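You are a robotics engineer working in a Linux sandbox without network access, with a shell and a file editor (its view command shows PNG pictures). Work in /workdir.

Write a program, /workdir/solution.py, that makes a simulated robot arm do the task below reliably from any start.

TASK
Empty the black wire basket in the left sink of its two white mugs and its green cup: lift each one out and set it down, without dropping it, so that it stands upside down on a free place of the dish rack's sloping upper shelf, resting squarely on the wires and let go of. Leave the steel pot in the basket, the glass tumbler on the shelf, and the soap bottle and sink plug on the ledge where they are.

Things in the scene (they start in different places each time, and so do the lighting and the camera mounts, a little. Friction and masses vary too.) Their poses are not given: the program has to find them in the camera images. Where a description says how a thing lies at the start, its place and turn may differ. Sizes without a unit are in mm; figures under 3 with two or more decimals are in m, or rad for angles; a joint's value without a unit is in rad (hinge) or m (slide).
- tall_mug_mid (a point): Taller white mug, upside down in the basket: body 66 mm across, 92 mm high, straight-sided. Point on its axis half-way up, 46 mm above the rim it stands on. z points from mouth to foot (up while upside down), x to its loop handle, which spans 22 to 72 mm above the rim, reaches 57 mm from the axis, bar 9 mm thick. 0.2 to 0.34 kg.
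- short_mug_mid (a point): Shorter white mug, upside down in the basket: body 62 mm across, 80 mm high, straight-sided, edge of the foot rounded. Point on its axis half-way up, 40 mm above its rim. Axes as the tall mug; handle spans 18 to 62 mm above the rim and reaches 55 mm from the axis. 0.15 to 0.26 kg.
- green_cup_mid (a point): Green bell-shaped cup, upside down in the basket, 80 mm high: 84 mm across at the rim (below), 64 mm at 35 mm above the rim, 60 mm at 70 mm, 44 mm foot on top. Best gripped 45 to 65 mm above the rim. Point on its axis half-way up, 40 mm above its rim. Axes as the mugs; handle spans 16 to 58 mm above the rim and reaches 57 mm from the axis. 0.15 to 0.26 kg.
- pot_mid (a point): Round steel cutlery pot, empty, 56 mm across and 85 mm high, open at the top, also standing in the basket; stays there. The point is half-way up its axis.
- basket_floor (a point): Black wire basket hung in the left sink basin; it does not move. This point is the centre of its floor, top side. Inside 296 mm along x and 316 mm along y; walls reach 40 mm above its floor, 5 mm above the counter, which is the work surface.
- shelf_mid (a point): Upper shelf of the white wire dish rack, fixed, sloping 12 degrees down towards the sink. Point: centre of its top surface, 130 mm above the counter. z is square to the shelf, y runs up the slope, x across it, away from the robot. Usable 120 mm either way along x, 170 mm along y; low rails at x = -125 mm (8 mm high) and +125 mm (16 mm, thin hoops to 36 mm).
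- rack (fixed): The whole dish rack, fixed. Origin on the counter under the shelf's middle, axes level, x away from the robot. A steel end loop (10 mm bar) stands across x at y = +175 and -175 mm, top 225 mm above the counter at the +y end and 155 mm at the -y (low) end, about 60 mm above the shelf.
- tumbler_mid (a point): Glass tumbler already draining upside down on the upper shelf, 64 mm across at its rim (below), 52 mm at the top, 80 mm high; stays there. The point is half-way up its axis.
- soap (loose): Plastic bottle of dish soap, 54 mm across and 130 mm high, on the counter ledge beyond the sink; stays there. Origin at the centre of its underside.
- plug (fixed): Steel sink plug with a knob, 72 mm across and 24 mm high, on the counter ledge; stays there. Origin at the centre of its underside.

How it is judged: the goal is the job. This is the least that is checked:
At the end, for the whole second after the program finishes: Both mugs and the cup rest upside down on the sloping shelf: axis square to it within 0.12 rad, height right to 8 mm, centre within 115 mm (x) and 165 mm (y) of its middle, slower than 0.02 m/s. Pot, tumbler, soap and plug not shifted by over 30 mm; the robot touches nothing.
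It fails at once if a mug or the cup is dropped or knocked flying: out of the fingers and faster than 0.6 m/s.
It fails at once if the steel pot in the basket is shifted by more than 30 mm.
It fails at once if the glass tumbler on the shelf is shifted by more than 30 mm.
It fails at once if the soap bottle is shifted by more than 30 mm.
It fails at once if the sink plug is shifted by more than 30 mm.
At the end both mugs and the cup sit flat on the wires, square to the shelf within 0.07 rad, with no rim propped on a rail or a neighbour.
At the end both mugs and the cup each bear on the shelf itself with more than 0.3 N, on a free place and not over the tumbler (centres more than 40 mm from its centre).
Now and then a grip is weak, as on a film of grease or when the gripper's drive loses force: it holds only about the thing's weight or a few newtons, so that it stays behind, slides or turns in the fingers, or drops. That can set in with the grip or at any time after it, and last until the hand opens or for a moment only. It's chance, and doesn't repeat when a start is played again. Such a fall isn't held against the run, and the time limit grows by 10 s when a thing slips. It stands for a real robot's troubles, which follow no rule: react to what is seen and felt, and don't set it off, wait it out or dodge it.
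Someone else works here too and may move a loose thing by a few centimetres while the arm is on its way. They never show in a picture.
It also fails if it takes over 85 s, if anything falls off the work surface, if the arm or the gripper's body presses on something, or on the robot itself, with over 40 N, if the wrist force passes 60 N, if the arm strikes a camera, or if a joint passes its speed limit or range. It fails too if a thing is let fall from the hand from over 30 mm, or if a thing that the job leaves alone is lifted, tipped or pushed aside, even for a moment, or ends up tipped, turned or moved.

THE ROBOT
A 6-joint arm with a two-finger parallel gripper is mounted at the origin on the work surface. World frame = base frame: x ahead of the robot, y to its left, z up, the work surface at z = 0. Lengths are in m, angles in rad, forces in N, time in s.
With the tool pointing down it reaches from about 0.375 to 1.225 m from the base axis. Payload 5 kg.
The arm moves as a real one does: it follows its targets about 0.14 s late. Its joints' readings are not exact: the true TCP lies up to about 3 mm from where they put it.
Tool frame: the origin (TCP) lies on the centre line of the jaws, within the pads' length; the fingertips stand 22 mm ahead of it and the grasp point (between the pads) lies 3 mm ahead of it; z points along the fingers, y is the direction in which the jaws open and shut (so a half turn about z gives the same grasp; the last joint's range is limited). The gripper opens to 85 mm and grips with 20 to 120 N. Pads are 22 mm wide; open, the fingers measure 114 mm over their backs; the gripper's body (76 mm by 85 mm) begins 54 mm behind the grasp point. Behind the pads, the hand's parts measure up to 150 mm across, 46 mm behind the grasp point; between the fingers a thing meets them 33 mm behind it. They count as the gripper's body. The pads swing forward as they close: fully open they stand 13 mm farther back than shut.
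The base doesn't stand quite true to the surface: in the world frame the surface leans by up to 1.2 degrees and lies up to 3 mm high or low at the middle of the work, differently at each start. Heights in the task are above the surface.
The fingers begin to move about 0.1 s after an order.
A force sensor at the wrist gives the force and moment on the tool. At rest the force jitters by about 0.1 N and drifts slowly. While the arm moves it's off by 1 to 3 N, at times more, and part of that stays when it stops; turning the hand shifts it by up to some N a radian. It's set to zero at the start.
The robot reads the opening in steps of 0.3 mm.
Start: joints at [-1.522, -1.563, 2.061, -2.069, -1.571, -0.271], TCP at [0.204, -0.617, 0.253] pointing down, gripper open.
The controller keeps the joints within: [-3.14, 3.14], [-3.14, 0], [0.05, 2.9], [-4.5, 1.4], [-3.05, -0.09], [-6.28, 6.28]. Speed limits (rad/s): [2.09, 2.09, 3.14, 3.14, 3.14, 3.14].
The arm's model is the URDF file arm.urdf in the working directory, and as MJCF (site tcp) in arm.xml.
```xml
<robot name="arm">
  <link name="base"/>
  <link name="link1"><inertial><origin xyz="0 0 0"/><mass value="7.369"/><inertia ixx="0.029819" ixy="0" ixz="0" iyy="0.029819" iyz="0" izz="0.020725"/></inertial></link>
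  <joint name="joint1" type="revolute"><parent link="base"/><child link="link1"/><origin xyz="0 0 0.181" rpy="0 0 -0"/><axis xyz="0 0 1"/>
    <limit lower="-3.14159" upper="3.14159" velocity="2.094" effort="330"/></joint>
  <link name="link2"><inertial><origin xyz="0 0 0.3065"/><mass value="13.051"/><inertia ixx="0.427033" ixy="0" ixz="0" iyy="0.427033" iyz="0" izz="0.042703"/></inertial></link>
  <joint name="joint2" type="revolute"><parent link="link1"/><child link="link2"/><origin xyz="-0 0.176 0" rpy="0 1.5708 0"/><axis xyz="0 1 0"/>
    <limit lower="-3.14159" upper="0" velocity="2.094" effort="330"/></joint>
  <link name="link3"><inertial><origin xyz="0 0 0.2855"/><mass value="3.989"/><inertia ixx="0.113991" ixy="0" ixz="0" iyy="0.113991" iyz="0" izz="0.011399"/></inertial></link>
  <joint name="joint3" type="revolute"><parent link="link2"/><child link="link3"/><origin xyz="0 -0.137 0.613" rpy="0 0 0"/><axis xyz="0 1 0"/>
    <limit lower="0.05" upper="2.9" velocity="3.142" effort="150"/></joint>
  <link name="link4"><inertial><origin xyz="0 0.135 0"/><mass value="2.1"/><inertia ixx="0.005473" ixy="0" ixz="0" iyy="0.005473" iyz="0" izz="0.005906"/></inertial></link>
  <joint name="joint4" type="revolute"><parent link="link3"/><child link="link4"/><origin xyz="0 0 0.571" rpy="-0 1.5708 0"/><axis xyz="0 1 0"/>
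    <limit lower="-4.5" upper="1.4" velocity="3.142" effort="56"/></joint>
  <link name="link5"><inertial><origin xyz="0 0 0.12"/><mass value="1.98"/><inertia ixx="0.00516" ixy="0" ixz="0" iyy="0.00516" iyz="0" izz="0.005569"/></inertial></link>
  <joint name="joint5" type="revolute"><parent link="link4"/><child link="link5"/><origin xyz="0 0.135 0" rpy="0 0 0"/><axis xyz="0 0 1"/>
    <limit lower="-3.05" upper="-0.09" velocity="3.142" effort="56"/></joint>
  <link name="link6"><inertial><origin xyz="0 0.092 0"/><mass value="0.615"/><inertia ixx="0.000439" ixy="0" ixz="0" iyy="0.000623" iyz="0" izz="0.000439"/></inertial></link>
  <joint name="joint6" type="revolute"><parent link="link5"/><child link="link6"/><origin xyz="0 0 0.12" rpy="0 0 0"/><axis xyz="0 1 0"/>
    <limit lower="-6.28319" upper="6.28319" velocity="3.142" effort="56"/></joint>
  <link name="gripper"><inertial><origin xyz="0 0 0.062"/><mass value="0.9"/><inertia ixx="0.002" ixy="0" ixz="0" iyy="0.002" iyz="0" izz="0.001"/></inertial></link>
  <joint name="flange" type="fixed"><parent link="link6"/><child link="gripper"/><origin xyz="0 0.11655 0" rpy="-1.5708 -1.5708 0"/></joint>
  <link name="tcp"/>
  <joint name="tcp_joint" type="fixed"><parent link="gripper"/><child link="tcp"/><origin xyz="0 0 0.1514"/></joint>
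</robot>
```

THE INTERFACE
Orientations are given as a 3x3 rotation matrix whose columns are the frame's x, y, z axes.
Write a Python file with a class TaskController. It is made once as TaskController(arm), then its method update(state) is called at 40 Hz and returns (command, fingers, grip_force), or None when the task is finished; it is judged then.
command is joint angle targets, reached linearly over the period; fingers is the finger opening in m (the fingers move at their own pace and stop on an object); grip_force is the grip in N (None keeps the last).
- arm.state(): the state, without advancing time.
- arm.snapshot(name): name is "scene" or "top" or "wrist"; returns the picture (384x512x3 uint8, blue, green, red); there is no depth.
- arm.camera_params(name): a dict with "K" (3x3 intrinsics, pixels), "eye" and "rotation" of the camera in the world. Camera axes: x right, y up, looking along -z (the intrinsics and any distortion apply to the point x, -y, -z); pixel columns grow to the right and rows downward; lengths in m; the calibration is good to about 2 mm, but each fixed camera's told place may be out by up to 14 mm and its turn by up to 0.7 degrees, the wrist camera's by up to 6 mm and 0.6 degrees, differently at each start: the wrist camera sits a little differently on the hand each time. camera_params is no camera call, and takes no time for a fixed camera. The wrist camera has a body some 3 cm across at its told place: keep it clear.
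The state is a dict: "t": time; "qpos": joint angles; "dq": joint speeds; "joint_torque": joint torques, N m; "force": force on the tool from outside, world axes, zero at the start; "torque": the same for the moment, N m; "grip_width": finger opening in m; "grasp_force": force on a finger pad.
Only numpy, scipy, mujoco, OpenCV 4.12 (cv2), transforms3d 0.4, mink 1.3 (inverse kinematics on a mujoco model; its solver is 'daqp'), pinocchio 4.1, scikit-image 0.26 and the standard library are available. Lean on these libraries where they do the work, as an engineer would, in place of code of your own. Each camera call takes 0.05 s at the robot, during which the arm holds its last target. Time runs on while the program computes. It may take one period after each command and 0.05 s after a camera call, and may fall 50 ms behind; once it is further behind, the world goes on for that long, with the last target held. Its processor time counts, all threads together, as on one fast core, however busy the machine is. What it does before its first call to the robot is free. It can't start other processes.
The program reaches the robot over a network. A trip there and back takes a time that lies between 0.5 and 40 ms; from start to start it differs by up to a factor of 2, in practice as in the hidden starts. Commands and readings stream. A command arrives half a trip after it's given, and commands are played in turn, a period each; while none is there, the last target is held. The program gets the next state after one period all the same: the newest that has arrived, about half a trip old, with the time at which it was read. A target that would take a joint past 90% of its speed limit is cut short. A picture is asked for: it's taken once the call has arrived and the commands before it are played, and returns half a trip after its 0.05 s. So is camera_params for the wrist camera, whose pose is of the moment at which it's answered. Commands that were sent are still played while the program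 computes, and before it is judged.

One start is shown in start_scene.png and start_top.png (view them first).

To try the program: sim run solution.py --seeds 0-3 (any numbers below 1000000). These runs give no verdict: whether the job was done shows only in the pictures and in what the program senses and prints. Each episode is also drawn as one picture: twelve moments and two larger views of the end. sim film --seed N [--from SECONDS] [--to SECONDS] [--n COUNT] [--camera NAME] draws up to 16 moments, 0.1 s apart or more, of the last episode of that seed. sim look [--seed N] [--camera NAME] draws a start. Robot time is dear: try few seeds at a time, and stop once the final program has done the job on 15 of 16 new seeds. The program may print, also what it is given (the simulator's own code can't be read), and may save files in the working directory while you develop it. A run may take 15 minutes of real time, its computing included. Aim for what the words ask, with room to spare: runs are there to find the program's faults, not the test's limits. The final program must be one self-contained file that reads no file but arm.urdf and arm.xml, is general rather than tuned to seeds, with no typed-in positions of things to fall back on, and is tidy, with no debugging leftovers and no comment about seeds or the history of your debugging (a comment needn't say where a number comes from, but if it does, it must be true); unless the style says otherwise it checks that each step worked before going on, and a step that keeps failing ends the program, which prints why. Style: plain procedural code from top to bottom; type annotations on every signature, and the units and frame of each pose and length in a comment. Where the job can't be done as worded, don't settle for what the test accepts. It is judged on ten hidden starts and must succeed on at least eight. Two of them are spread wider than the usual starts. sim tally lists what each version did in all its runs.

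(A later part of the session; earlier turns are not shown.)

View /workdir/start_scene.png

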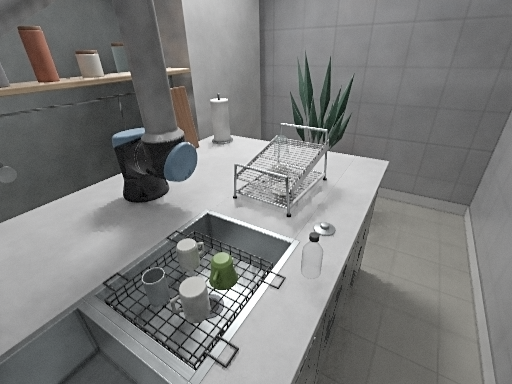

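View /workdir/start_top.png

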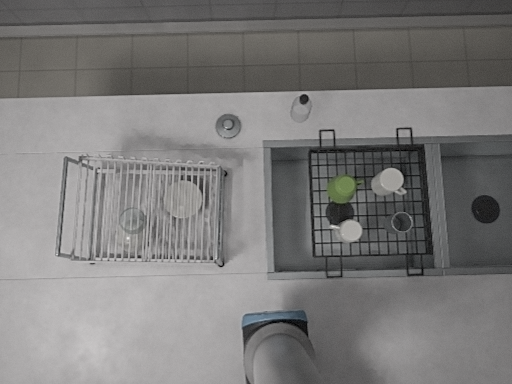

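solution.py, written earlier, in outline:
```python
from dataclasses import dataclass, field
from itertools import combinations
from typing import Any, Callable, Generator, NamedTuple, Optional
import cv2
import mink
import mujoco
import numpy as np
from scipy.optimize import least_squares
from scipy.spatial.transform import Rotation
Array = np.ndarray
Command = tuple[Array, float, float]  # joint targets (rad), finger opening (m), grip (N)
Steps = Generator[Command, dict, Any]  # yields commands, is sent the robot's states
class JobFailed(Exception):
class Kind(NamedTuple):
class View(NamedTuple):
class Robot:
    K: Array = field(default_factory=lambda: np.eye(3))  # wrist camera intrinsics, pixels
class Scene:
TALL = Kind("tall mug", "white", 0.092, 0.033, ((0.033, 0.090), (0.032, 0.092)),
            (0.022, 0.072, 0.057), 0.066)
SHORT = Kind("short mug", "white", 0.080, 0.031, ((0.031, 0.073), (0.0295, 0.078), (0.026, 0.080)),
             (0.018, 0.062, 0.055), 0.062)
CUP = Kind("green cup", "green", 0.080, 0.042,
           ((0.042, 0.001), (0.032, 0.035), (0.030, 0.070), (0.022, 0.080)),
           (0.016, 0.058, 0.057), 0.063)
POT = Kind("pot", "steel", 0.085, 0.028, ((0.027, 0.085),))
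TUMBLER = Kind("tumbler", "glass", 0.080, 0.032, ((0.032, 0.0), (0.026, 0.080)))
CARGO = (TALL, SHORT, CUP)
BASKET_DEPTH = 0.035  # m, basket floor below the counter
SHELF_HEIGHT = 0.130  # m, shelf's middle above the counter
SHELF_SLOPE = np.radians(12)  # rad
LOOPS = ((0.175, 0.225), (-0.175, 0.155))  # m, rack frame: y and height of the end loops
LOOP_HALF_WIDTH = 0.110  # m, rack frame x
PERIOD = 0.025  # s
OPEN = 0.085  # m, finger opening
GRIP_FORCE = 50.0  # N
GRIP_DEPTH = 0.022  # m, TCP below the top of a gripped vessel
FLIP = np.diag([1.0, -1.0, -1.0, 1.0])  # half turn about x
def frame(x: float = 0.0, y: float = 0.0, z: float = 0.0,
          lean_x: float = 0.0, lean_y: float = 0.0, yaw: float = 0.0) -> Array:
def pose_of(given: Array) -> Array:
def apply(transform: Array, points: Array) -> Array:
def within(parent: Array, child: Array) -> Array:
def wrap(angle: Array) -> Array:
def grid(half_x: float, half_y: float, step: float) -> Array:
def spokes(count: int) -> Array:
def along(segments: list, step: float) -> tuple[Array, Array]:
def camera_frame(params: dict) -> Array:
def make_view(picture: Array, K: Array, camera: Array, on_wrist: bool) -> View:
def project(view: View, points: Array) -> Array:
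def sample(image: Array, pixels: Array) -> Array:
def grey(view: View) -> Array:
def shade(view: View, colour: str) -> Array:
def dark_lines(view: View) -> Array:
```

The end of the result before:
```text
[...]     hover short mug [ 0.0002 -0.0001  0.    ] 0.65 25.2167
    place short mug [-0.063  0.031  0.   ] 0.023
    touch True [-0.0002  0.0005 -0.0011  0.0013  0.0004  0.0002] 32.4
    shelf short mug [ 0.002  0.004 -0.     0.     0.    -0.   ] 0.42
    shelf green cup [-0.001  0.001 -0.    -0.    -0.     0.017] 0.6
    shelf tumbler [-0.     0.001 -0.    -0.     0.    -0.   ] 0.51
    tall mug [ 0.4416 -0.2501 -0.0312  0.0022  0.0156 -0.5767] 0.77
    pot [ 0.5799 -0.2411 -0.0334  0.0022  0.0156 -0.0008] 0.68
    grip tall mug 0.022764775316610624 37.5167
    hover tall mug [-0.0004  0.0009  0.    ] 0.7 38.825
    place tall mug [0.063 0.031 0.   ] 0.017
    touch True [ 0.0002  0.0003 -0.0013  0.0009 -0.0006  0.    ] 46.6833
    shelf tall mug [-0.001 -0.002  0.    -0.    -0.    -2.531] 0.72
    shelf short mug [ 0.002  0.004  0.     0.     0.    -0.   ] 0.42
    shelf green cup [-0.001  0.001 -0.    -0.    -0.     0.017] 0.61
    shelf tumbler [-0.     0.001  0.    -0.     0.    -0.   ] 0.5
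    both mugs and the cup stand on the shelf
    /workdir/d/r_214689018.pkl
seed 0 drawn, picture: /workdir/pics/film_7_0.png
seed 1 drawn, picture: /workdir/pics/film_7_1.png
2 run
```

View /workdir/pics/film_7_0.png

```bash
cd /workdir; cat > vv.py <<'E'
import pickle,sys,cv2,numpy as np
L=pickle.load(open(sys.argv[1],'rb'))
idx=eval(sys.argv[2]) if len(sys.argv)>2 else range(len(L['views']))
I=[]
for i in idx:
    v=L['views'][i];im=v[0].copy();cv2.putText(im,f"{i} t={L['ticks'][min(v[4],len(L['ticks'])-1)][0]['t']:.1f}",(5,15),0,.5,(0,255,255));I.append(im)
while len(I)%4:I.append(I[0]*0)
cv2.imwrite('v.png',np.vstack([np.hstack(I[i:i+4]) for i in range(0,len(I),4)]))
E
cat > tt.py <<'E'
import pickle,sys,numpy as np
from solution import *
np.set_printoptions(suppress=True,precision=4,linewidth=170)
L=pickle.load(open(sys.argv[1],'rb'));a,b=float(sys.argv[2]),float(sys.argv[3]);n=int(sys.argv[4])
cfg=mink.Configuration(mujoco.MjModel.from_xml_path('arm.xml'))
def fk(q): cfg.update(q);return cfg.get_transform_frame_to_world('tcp','site').translation()
for s,c in L['ticks'][::n]:
    if a<=s['t']<=b and c: print(f"{s['t']:.3f}",fk(s['qpos']),f"{fk(c[0])[2]:.4f}",s['force'].round(1),s['torque'].round(2),f"{s['grip_width']:.4f} {s['grasp_force']:.1f}")
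E
python vv.py d/r_214681948.pkl 'range(1,17)'; python tt.py d/r_214681948.pkl 11.3 17.7 4;python tt.py d/r_214681948.pkl 17.9 19.3 1
```

View /workdir/v.png

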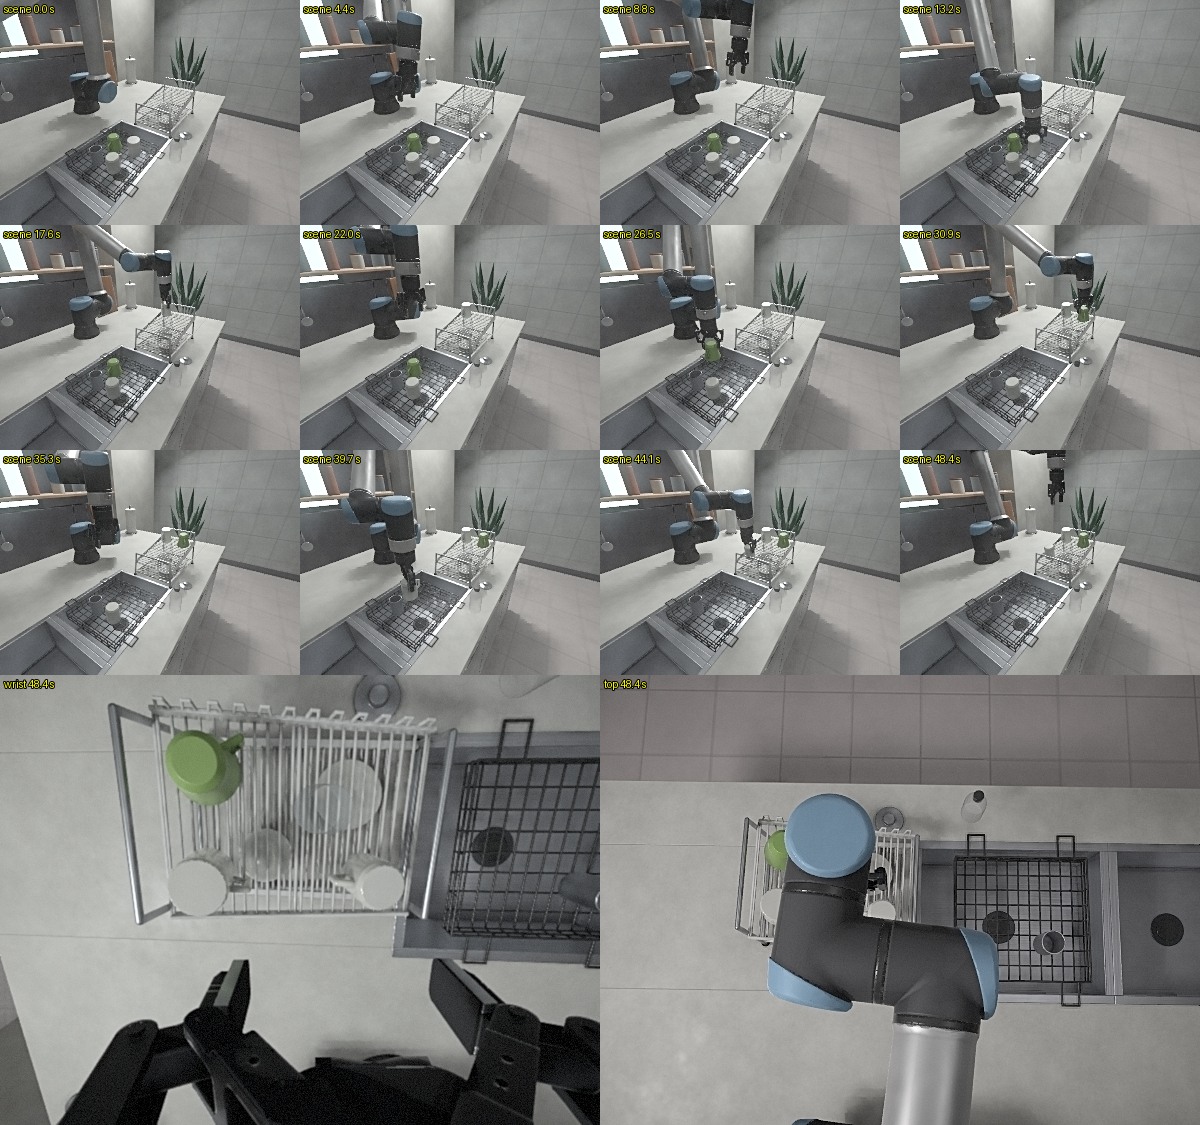

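```text
11.342 [ 0.5794 -0.1613  0.0877] 0.0839 [-0.7  0.1 -0.2] [-0.03  0.03 -0.  ] 0.0849 0.0
11.442 [ 0.5795 -0.1614  0.0866] 0.0789 [-0.5 -0.5 -0.4] [-0.02  0.03  0.  ] 0.0849 0.0
11.542 [ 0.5795 -0.1613  0.0828] 0.0739 [-0.3 -0.4 -0.5] [-0.02  0.02  0.  ] 0.0849 0.0
11.642 [ 0.5794 -0.1612  0.0781] 0.0689 [-0.5 -0.5  1.2] [-0.02  0.02  0.  ] 0.0849 0.0
11.742 [ 0.5794 -0.1611  0.0732] 0.0639 [ 0.  -1.2  0.2] [-0.03  0.02 -0.  ] 0.0849 0.0
11.842 [ 0.5794 -0.161   0.0682] 0.0589 [-0.7 -0.5  0.2] [-0.02  0.01 -0.  ] 0.0849 0.0
11.942 [ 0.5794 -0.161   0.0632] 0.0539 [ 0.4 -0.1 -0.1] [-0.02  0.03 -0.  ] 0.0849 0.0
12.042 [ 0.5794 -0.1609  0.0582] 0.0489 [-0.6 -0.1 -0.3] [-0.02  0.02 -0.  ] 0.0849 0.0
12.142 [ 0.5794 -0.1608  0.0532] 0.0439 [ 0.  -0.2 -0.4] [-0.03  0.01 -0.  ] 0.0849 0.0
12.242 [ 0.5795 -0.1607  0.0482] 0.0397 [-0.4  0.6 -0. ] [-0.02  0.03  0.01] 0.0849 0.0
12.342 [ 0.5794 -0.1606  0.0433] 0.0397 [-0.3  0.6 -0.1] [-0.01  0.01  0.  ] 0.0849 0.0
12.442 [ 0.5793 -0.1605  0.0406] 0.0397 [-0.8  0.5 -0.1] [-0.02  0.03  0.  ] 0.0849 0.0
12.542 [ 0.5794 -0.1606  0.0399] 0.0397 [-0.2  0.2 -0. ] [-0.02  0.01  0.01] 0.0849 0.0
12.642 [ 0.5794 -0.1606  0.0397] 0.0397 [-0.2  0.2 -0.1] [-0.02  0.    0.01] 0.0827 0.0
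12.742 [ 0.5794 -0.1606  0.0397] 0.0397 [-0.2  0.4  0.8] [-0.07  0.12  0.01] 0.0693 0.5
12.842 [ 0.5797 -0.1607  0.0401] 0.0397 [-6.6  3.6 16.1] [ 0.97  1.74 -0.02] 0.0650 51.1
12.942 [ 0.5797 -0.1607  0.0401] 0.0403 [-5.9  3.1 14.9] [ 0.84  1.61 -0.02] 0.0650 51.2
13.042 [ 0.5796 -0.1607  0.0402] 0.0469 [-2.4  1.4  6.6] [ 0.42  0.63 -0.01] 0.0650 53.3
13.142 [ 0.5792 -0.1604  0.0421] 0.0641 [-0.2 -0.6 -4. ] [-0.02  0.02  0.01] 0.0650 55.8
13.242 [ 0.579  -0.1603  0.0511] 0.0929 [-0.6  0.4 -5.4] [-0.03  0.01  0.  ] 0.0650 55.8
13.342 [ 0.5791 -0.1604  0.0703] 0.1318 [ 0.7 -0.3 -4.8] [-0.02  0.02  0.01] 0.0650 55.8
13.442 [ 0.5794 -0.1606  0.1003] 0.1771 [-1.3  1.6 -3.2] [-0.02  0.02  0.  ] 0.0650 55.8
13.542 [ 0.5799 -0.1609  0.1393] 0.2242 [-0.8  2.2 -4.6] [-0.04 -0.   -0.  ] 0.0650 55.8
13.642 [ 0.5803 -0.1611  0.1838] 0.2681 [-2.   0.8 -4. ] [-0.03  0.01  0.  ] 0.0650 55.8
13.742 [ 0.5806 -0.1613  0.2295] 0.3044 [-2.4  0.6 -1.6] [-0.05 -0.   -0.  ] 0.0650 55.8
13.842 [ 0.5805 -0.1605  0.2714] 0.3299 [-1.7 -1.5 -0.7] [-0.12 -0.01  0.  ] 0.0650 55.8
13.942 [ 0.5796 -0.1562  0.3056] 0.3437 [-1.8 -1.1 -0.9] [-0.2  0.   0. ] 0.0650 55.8
14.042 [ 0.5778 -0.1457  0.3291] 0.3478 [-0.6 -0.4 -0.7] [-0.27 -0.01  0.  ] 0.0650 55.8
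14.142 [ 0.5749 -0.1271  0.3418] 0.3478 [-0.2 -0.2 -1.6] [-0.3  -0.01 -0.01] 0.0650 55.8
14.242 [ 0.5707 -0.0998  0.3463] 0.3476 [-0.8 -1.8 -3.1] [-0.34 -0.01 -0.01] 0.0650 55.8
14.342 [ 0.5654 -0.0644  0.3472] 0.3474 [-0.4 -0.9 -2. ] [-0.34  0.01  0.  ] 0.0650 55.8
14.442 [ 0.5593 -0.0226  0.3473] 0.3472 [-0.8  0.2 -5.8] [-0.34  0.02  0.02] 0.0650 55.8
14.542 [0.5526 0.0235 0.3472] 0.3470 [-0.2 -1.2 -2.7] [-0.33  0.04  0.01] 0.0650 55.8
14.642 [0.5454 0.0712 0.3469] 0.3468 [-1.  -1.1 -3. ] [-0.33  0.05  0.02] 0.0650 55.8
14.742 [0.5382 0.1178 0.3467] 0.3466 [-1.9 -1.  -2.9] [-0.32  0.06  0.01] 0.0650 55.8
14.842 [0.5315 0.1605 0.3465] 0.3465 [-2.7  1.6 -4.8] [-0.31  0.09  0.04] 0.0650 55.8
14.942 [0.5256 0.1971 0.3463] 0.3464 [-2.9 -0.9 -2.9] [-0.33  0.1   0.03] 0.0650 55.8
15.042 [0.5209 0.2258 0.3462] 0.3460 [-2.9  0.2 -3. ] [-0.35  0.11  0.04] 0.0650 55.8
15.142 [0.5176 0.246  0.346 ] 0.3391 [-2.9  0.9 -2.6] [-0.39  0.11  0.04] 0.0650 55.8
15.242 [0.5158 0.2583 0.3438] 0.3217 [-0.6  0.6 -2.2] [-0.46  0.09  0.04] 0.0650 55.8
15.342 [0.5152 0.2657 0.3343] 0.2994 [-2.  -1.1 -2.3] [-0.55  0.08  0.03] 0.0650 55.8
15.442 [0.5152 0.2712 0.3169] 0.2813 [-0.3 -1.1 -1.5] [-0.61  0.06  0.03] 0.0650 55.8
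15.542 [0.5151 0.2762 0.2968] 0.2737 [-1.6 -1.6 -3.8] [-0.64  0.06  0.03] 0.0650 55.8
15.642 [0.5148 0.2796 0.2817] 0.2732 [ 0.2 -1.5 -4.6] [-0.65  0.05  0.01] 0.0650 55.8
15.742 [0.5147 0.2811 0.2752] 0.2732 [-0.3 -0.8 -3.3] [-0.65  0.06  0.03] 0.0650 55.8
15.842 [0.5149 0.2816 0.2734] 0.2732 [-1.1 -0.8 -3.1] [-0.64  0.07  0.03] 0.0650 55.8
16.017 [0.515  0.2818 0.273 ] 0.2723 [-1.3 -0.8 -2.8] [-0.63  0.06  0.02] 0.0650 55.8
16.117 [0.515  0.2818 0.2728] 0.2703 [-1.1 -0.9 -2.5] [-0.63  0.07  0.02] 0.0650 55.8
16.217 [0.515  0.2821 0.2715] 0.2684 [-1.1 -1.2 -2.7] [-0.65  0.06  0.03] 0.0650 55.8
16.317 [0.515  0.2825 0.2697] 0.2664 [-1.1 -1.  -2.7] [-0.63  0.06  0.03] 0.0650 55.8
16.417 [0.515  0.283  0.2678] 0.2645 [-1.5 -1.6 -2.7] [-0.64  0.06  0.02] 0.0650 55.8
16.517 [0.515  0.2834 0.2659] 0.2625 [-1.1 -0.6 -2.6] [-0.65  0.06  0.01] 0.0650 55.8
16.617 [0.5151 0.2838 0.2639] 0.2606 [-1.2 -1.2 -3. ] [-0.65  0.06  0.02] 0.0650 55.8
16.717 [0.5151 0.2843 0.262 ] 0.2586 [-1.3 -0.4 -2.9] [-0.64  0.06  0.02] 0.0650 55.8
16.817 [0.5151 0.2847 0.26  ] 0.2567 [-0.8 -0.9 -2.7] [-0.65  0.06  0.03] 0.0650 55.8
16.917 [0.5151 0.2852 0.2581] 0.2547 [-0.9 -1.2 -3.1] [-0.64  0.05  0.01] 0.0650 55.8
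17.017 [0.5151 0.2856 0.2561] 0.2528 [-1.1 -1.2 -2.5] [-0.63  0.05  0.03] 0.0650 55.8
17.117 [0.5151 0.2861 0.2542] 0.2508 [-1.  -0.7 -2.1] [-0.63  0.06  0.02] 0.0650 55.8
17.217 [0.5151 0.2865 0.2522] 0.2489 [-1.  -1.1 -3.1] [-0.64  0.07  0.02] 0.0650 55.8
17.317 [0.5152 0.287  0.2503] 0.2469 [-1.2 -1.1 -2.8] [-0.64  0.06  0.03] 0.0650 55.8
17.417 [0.5152 0.2874 0.2484] 0.2450 [-1.3 -1.2 -3.4] [-0.64  0.05  0.02] 0.0650 55.8
17.517 [0.5152 0.2879 0.2464] 0.2430 [-1.  -0.8 -3.6] [-0.66  0.06  0.03] 0.0650 55.8
17.617 [0.5152 0.2883 0.2445] 0.2411 [-1.  -0.6 -3.2] [-0.66  0.06  0.02] 0.0650 55.8
17.917 [0.5152 0.2897 0.2386] 0.2352 [-0.8 -0.5 -2.9] [-0.65  0.07  0.02] 0.0650 55.8
17.942 [0.5152 0.2898 0.2381] 0.2348 [-1.  -0.7 -2.4] [-0.63  0.06  0.02] 0.0650 55.8
17.967 [0.5153 0.2899 0.2376] 0.2343 [-1.  -0.6 -2.3] [-0.63  0.06  0.01] 0.0650 55.8
17.992 [0.5153 0.29   0.2371] 0.2338 [-1.3 -0.7 -2.7] [-0.64  0.06  0.03] 0.0650 55.8
18.017 [0.5153 0.2901 0.2367] 0.2333 [-1.5 -0.8 -3. ] [-0.63  0.05  0.01] 0.0650 55.8
18.042 [0.5153 0.2902 0.2362] 0.2328 [-1.  -1.  -2.5] [-0.63  0.06  0.01] 0.0650 55.8
18.067 [0.5153 0.2904 0.2357] 0.2323 [-1.1 -0.4 -2.5] [-0.64  0.06  0.02] 0.0650 55.8
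18.092 [0.5153 0.2905 0.2352] 0.2318 [-1.4 -1.1 -2.4] [-0.65  0.07  0.02] 0.0650 55.8
18.117 [0.5153 0.2906 0.2347] 0.2313 [-0.9 -0.8 -2.9] [-0.64  0.05  0.02] 0.0650 55.8
18.142 [0.5153 0.2907 0.2342] 0.2309 [-1.6 -1.1 -2.7] [-0.63  0.06  0.02] 0.0650 55.8
18.167 [0.5153 0.2908 0.2337] 0.2304 [-1.  -1.1 -3.2] [-0.64  0.06  0.02] 0.0650 55.8
18.192 [0.5153 0.2909 0.2333] 0.2299 [-1.6 -1.7 -3.1] [-0.65  0.07  0.03] 0.0650 55.8
18.217 [0.5154 0.2911 0.2329] 0.2329 [-1.6 -1.1  7.7] [0.26 0.36 0.05] 0.0650 56.6
18.242 [0.5156 0.2912 0.2328] 0.2329 [-15.6 -11.1  25.9] [-1.13  4.03  1.04] 0.0650 58.8
18.267 [0.5158 0.2913 0.2327] 0.2329 [-20.3 -14.6  35.6] [-1.45  5.48  1.48] 0.0650 59.8
18.292 [0.516  0.2914 0.2327] 0.2329 [-20.3 -15.3  37.2] [-1.58  5.66  1.55] 0.0650 60.0
18.317 [0.5161 0.2914 0.2328] 0.2329 [-13.6 -11.5  23.9] [-1.45  3.76  1.06] 0.0650 58.7
18.342 [0.516  0.2913 0.2329] 0.2329 [-9.6 -8.9 16. ] [-1.29  2.6   0.77] 0.0650 57.9
18.367 [0.5159 0.2912 0.2329] 0.2329 [-5.2 -6.7 10. ] [-1.11  1.37  0.47] 0.0650 57.2
18.392 [0.5159 0.2912 0.233 ] 0.2329 [-2.4 -4.6  6. ] [-0.9   0.6   0.23] 0.0650 56.8
18.417 [0.5158 0.2911 0.233 ] 0.2329 [-1.1 -3.6  3.7] [-0.86  0.18  0.1 ] 0.0650 56.5
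18.442 [0.5158 0.2911 0.233 ] 0.2329 [-0.4 -3.1  2.6] [-0.84 -0.06  0.02] 0.0650 56.4
18.467 [0.5158 0.2911 0.233 ] 0.2329 [ 0.3 -3.1  1.8] [-0.86 -0.23 -0.03] 0.0650 56.3
18.492 [0.5158 0.2911 0.233 ] 0.2329 [ 0.6 -2.9  1.7] [-0.87 -0.34 -0.05] 0.0650 56.3
18.517 [0.5157 0.2911 0.2331] 0.2329 [ 0.6 -2.9  1.4] [-0.86 -0.38 -0.05] 0.0650 56.2
18.542 [0.5157 0.2911 0.2331] 0.2329 [ 0.7 -2.8  1.3] [-0.88 -0.42 -0.05] 0.0650 56.2
18.567 [0.5157 0.291  0.2331] 0.2329 [ 0.8 -2.6  1.2] [-0.87 -0.43 -0.06] 0.0650 56.2
18.592 [0.5156 0.2911 0.233 ] 0.2329 [-1.6 -1.  -0.1] [-0.49  0.1   0.03] 0.0672 0.0
18.617 [0.5155 0.2911 0.2329] 0.2329 [-1.3 -1.1  0. ] [-0.49  0.07  0.03] 0.0707 0.0
18.642 [0.5155 0.2911 0.2329] 0.2329 [-1.3 -1.2 -0.1] [-0.5   0.07  0.02] 0.0740 0.0
18.667 [0.5155 0.2911 0.2329] 0.2329 [-1.2 -1.2 -0.2] [-0.49  0.06  0.03] 0.0773 0.0
18.692 [0.5155 0.2911 0.2329] 0.2329 [-1.2 -1.2 -0.2] [-0.49  0.06  0.02] 0.0805 0.0
18.717 [0.5155 0.2911 0.2329] 0.2329 [-1.2 -1.2  0.1] [-0.48  0.07  0.03] 0.0838 0.0
18.742 [0.5155 0.2911 0.2329] 0.2329 [-1.1 -1.2 -0. ] [-0.47  0.05  0.03] 0.0849 0.0
18.767 [0.5155 0.2911 0.2329] 0.2329 [-1.2 -1.1 -0.2] [-0.48  0.06  0.03] 0.0849 0.0
18.792 [0.5155 0.2911 0.2329] 0.2329 [-1.1 -1.2 -0.2] [-0.48  0.07  0.02] 0.0849 0.0
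18.817 [0.5155 0.2911 0.2329] 0.2329 [-1.2 -1.  -0.2] [-0.48  0.06  0.03] 0.0849 0.0
18.842 [0.5155 0.2911 0.2329] 0.2330 [-1.2 -1.1 -0.3] [-0.49  0.06  0.03] 0.0849 0.0
18.867 [0.5155 0.2911 0.2329] 0.2338 [-1.  -1.1 -0.1] [-0.48  0.06  0.02] 0.0849 0.0
18.892 [0.5155 0.2911 0.2329] 0.2356 [-1.  -1.1 -0.1] [-0.49  0.05  0.03] 0.0849 0.0
18.917 [0.5155 0.2911 0.2329] 0.2388 [-1.1 -1.1 -0.2] [-0.48  0.06  0.02] 0.0849 0.0
18.942 [0.5155 0.2911 0.2329] 0.2432 [-1.  -1.1 -0.3] [-0.49  0.05  0.02] 0.0849 0.0
18.967 [0.5154 0.291  0.233 ] 0.2488 [-1.2 -0.8 -1. ] [-0.49  0.05  0.02] 0.0849 0.0
18.992 [0.5154 0.2909 0.2334] 0.2554 [-1.1 -1.3 -1.5] [-0.48  0.05  0.01] 0.0849 0.0
19.017 [0.5153 0.2907 0.2343] 0.2626 [-1.  -1.3 -2.1] [-0.49  0.05  0.03] 0.0849 0.0
19.042 [0.5152 0.2903 0.2357] 0.2700 [-1.6 -1.1 -2.1] [-0.48  0.05  0.02] 0.0849 0.0
19.067 [0.5151 0.2897 0.238 ] 0.2773 [-2.4 -0.9 -2.7] [-0.49  0.06  0.03] 0.0849 0.0
19.092 [0.515  0.289  0.2412] 0.2840 [-1.8 -1.3 -3.4] [-0.48  0.06  0.01] 0.0849 0.0
19.117 [0.515  0.288  0.2453] 0.2898 [-2.4 -1.3 -1.2] [-0.48  0.07  0.02] 0.0849 0.0
19.142 [0.515  0.2869 0.2502] 0.2945 [-1.9 -1.7 -1.4] [-0.48  0.07  0.03] 0.0849 0.0
19.167 [0.5151 0.2856 0.2558] 0.2979 [-1.7 -1.7 -0.6] [-0.47  0.07  0.02] 0.0849 0.0
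19.192 [0.5152 0.2843 0.2618] 0.2999 [-2.5 -0.6  0.3] [-0.48  0.06  0.02] 0.0849 0.0
19.217 [0.5153 0.2829 0.268 ] 0.3009 [-2.6 -0.9  1.8] [-0.47  0.04  0.02] 0.0849 0.0
19.242 [0.5154 0.2816 0.2741] 0.3011 [-2.9 -1.1  1. ] [-0.48  0.05  0.02] 0.0849 0.0
19.267 [0.5155 0.2803 0.2798] 0.3011 [-3.  -1.4  0.7] [-0.5   0.04  0.02] 0.0849 0.0
19.292 [0.5156 0.2792 0.2849] 0.3011 [-1.9 -1.7  1.5] [-0.48  0.05  0.02] 0.0849 0.0
```

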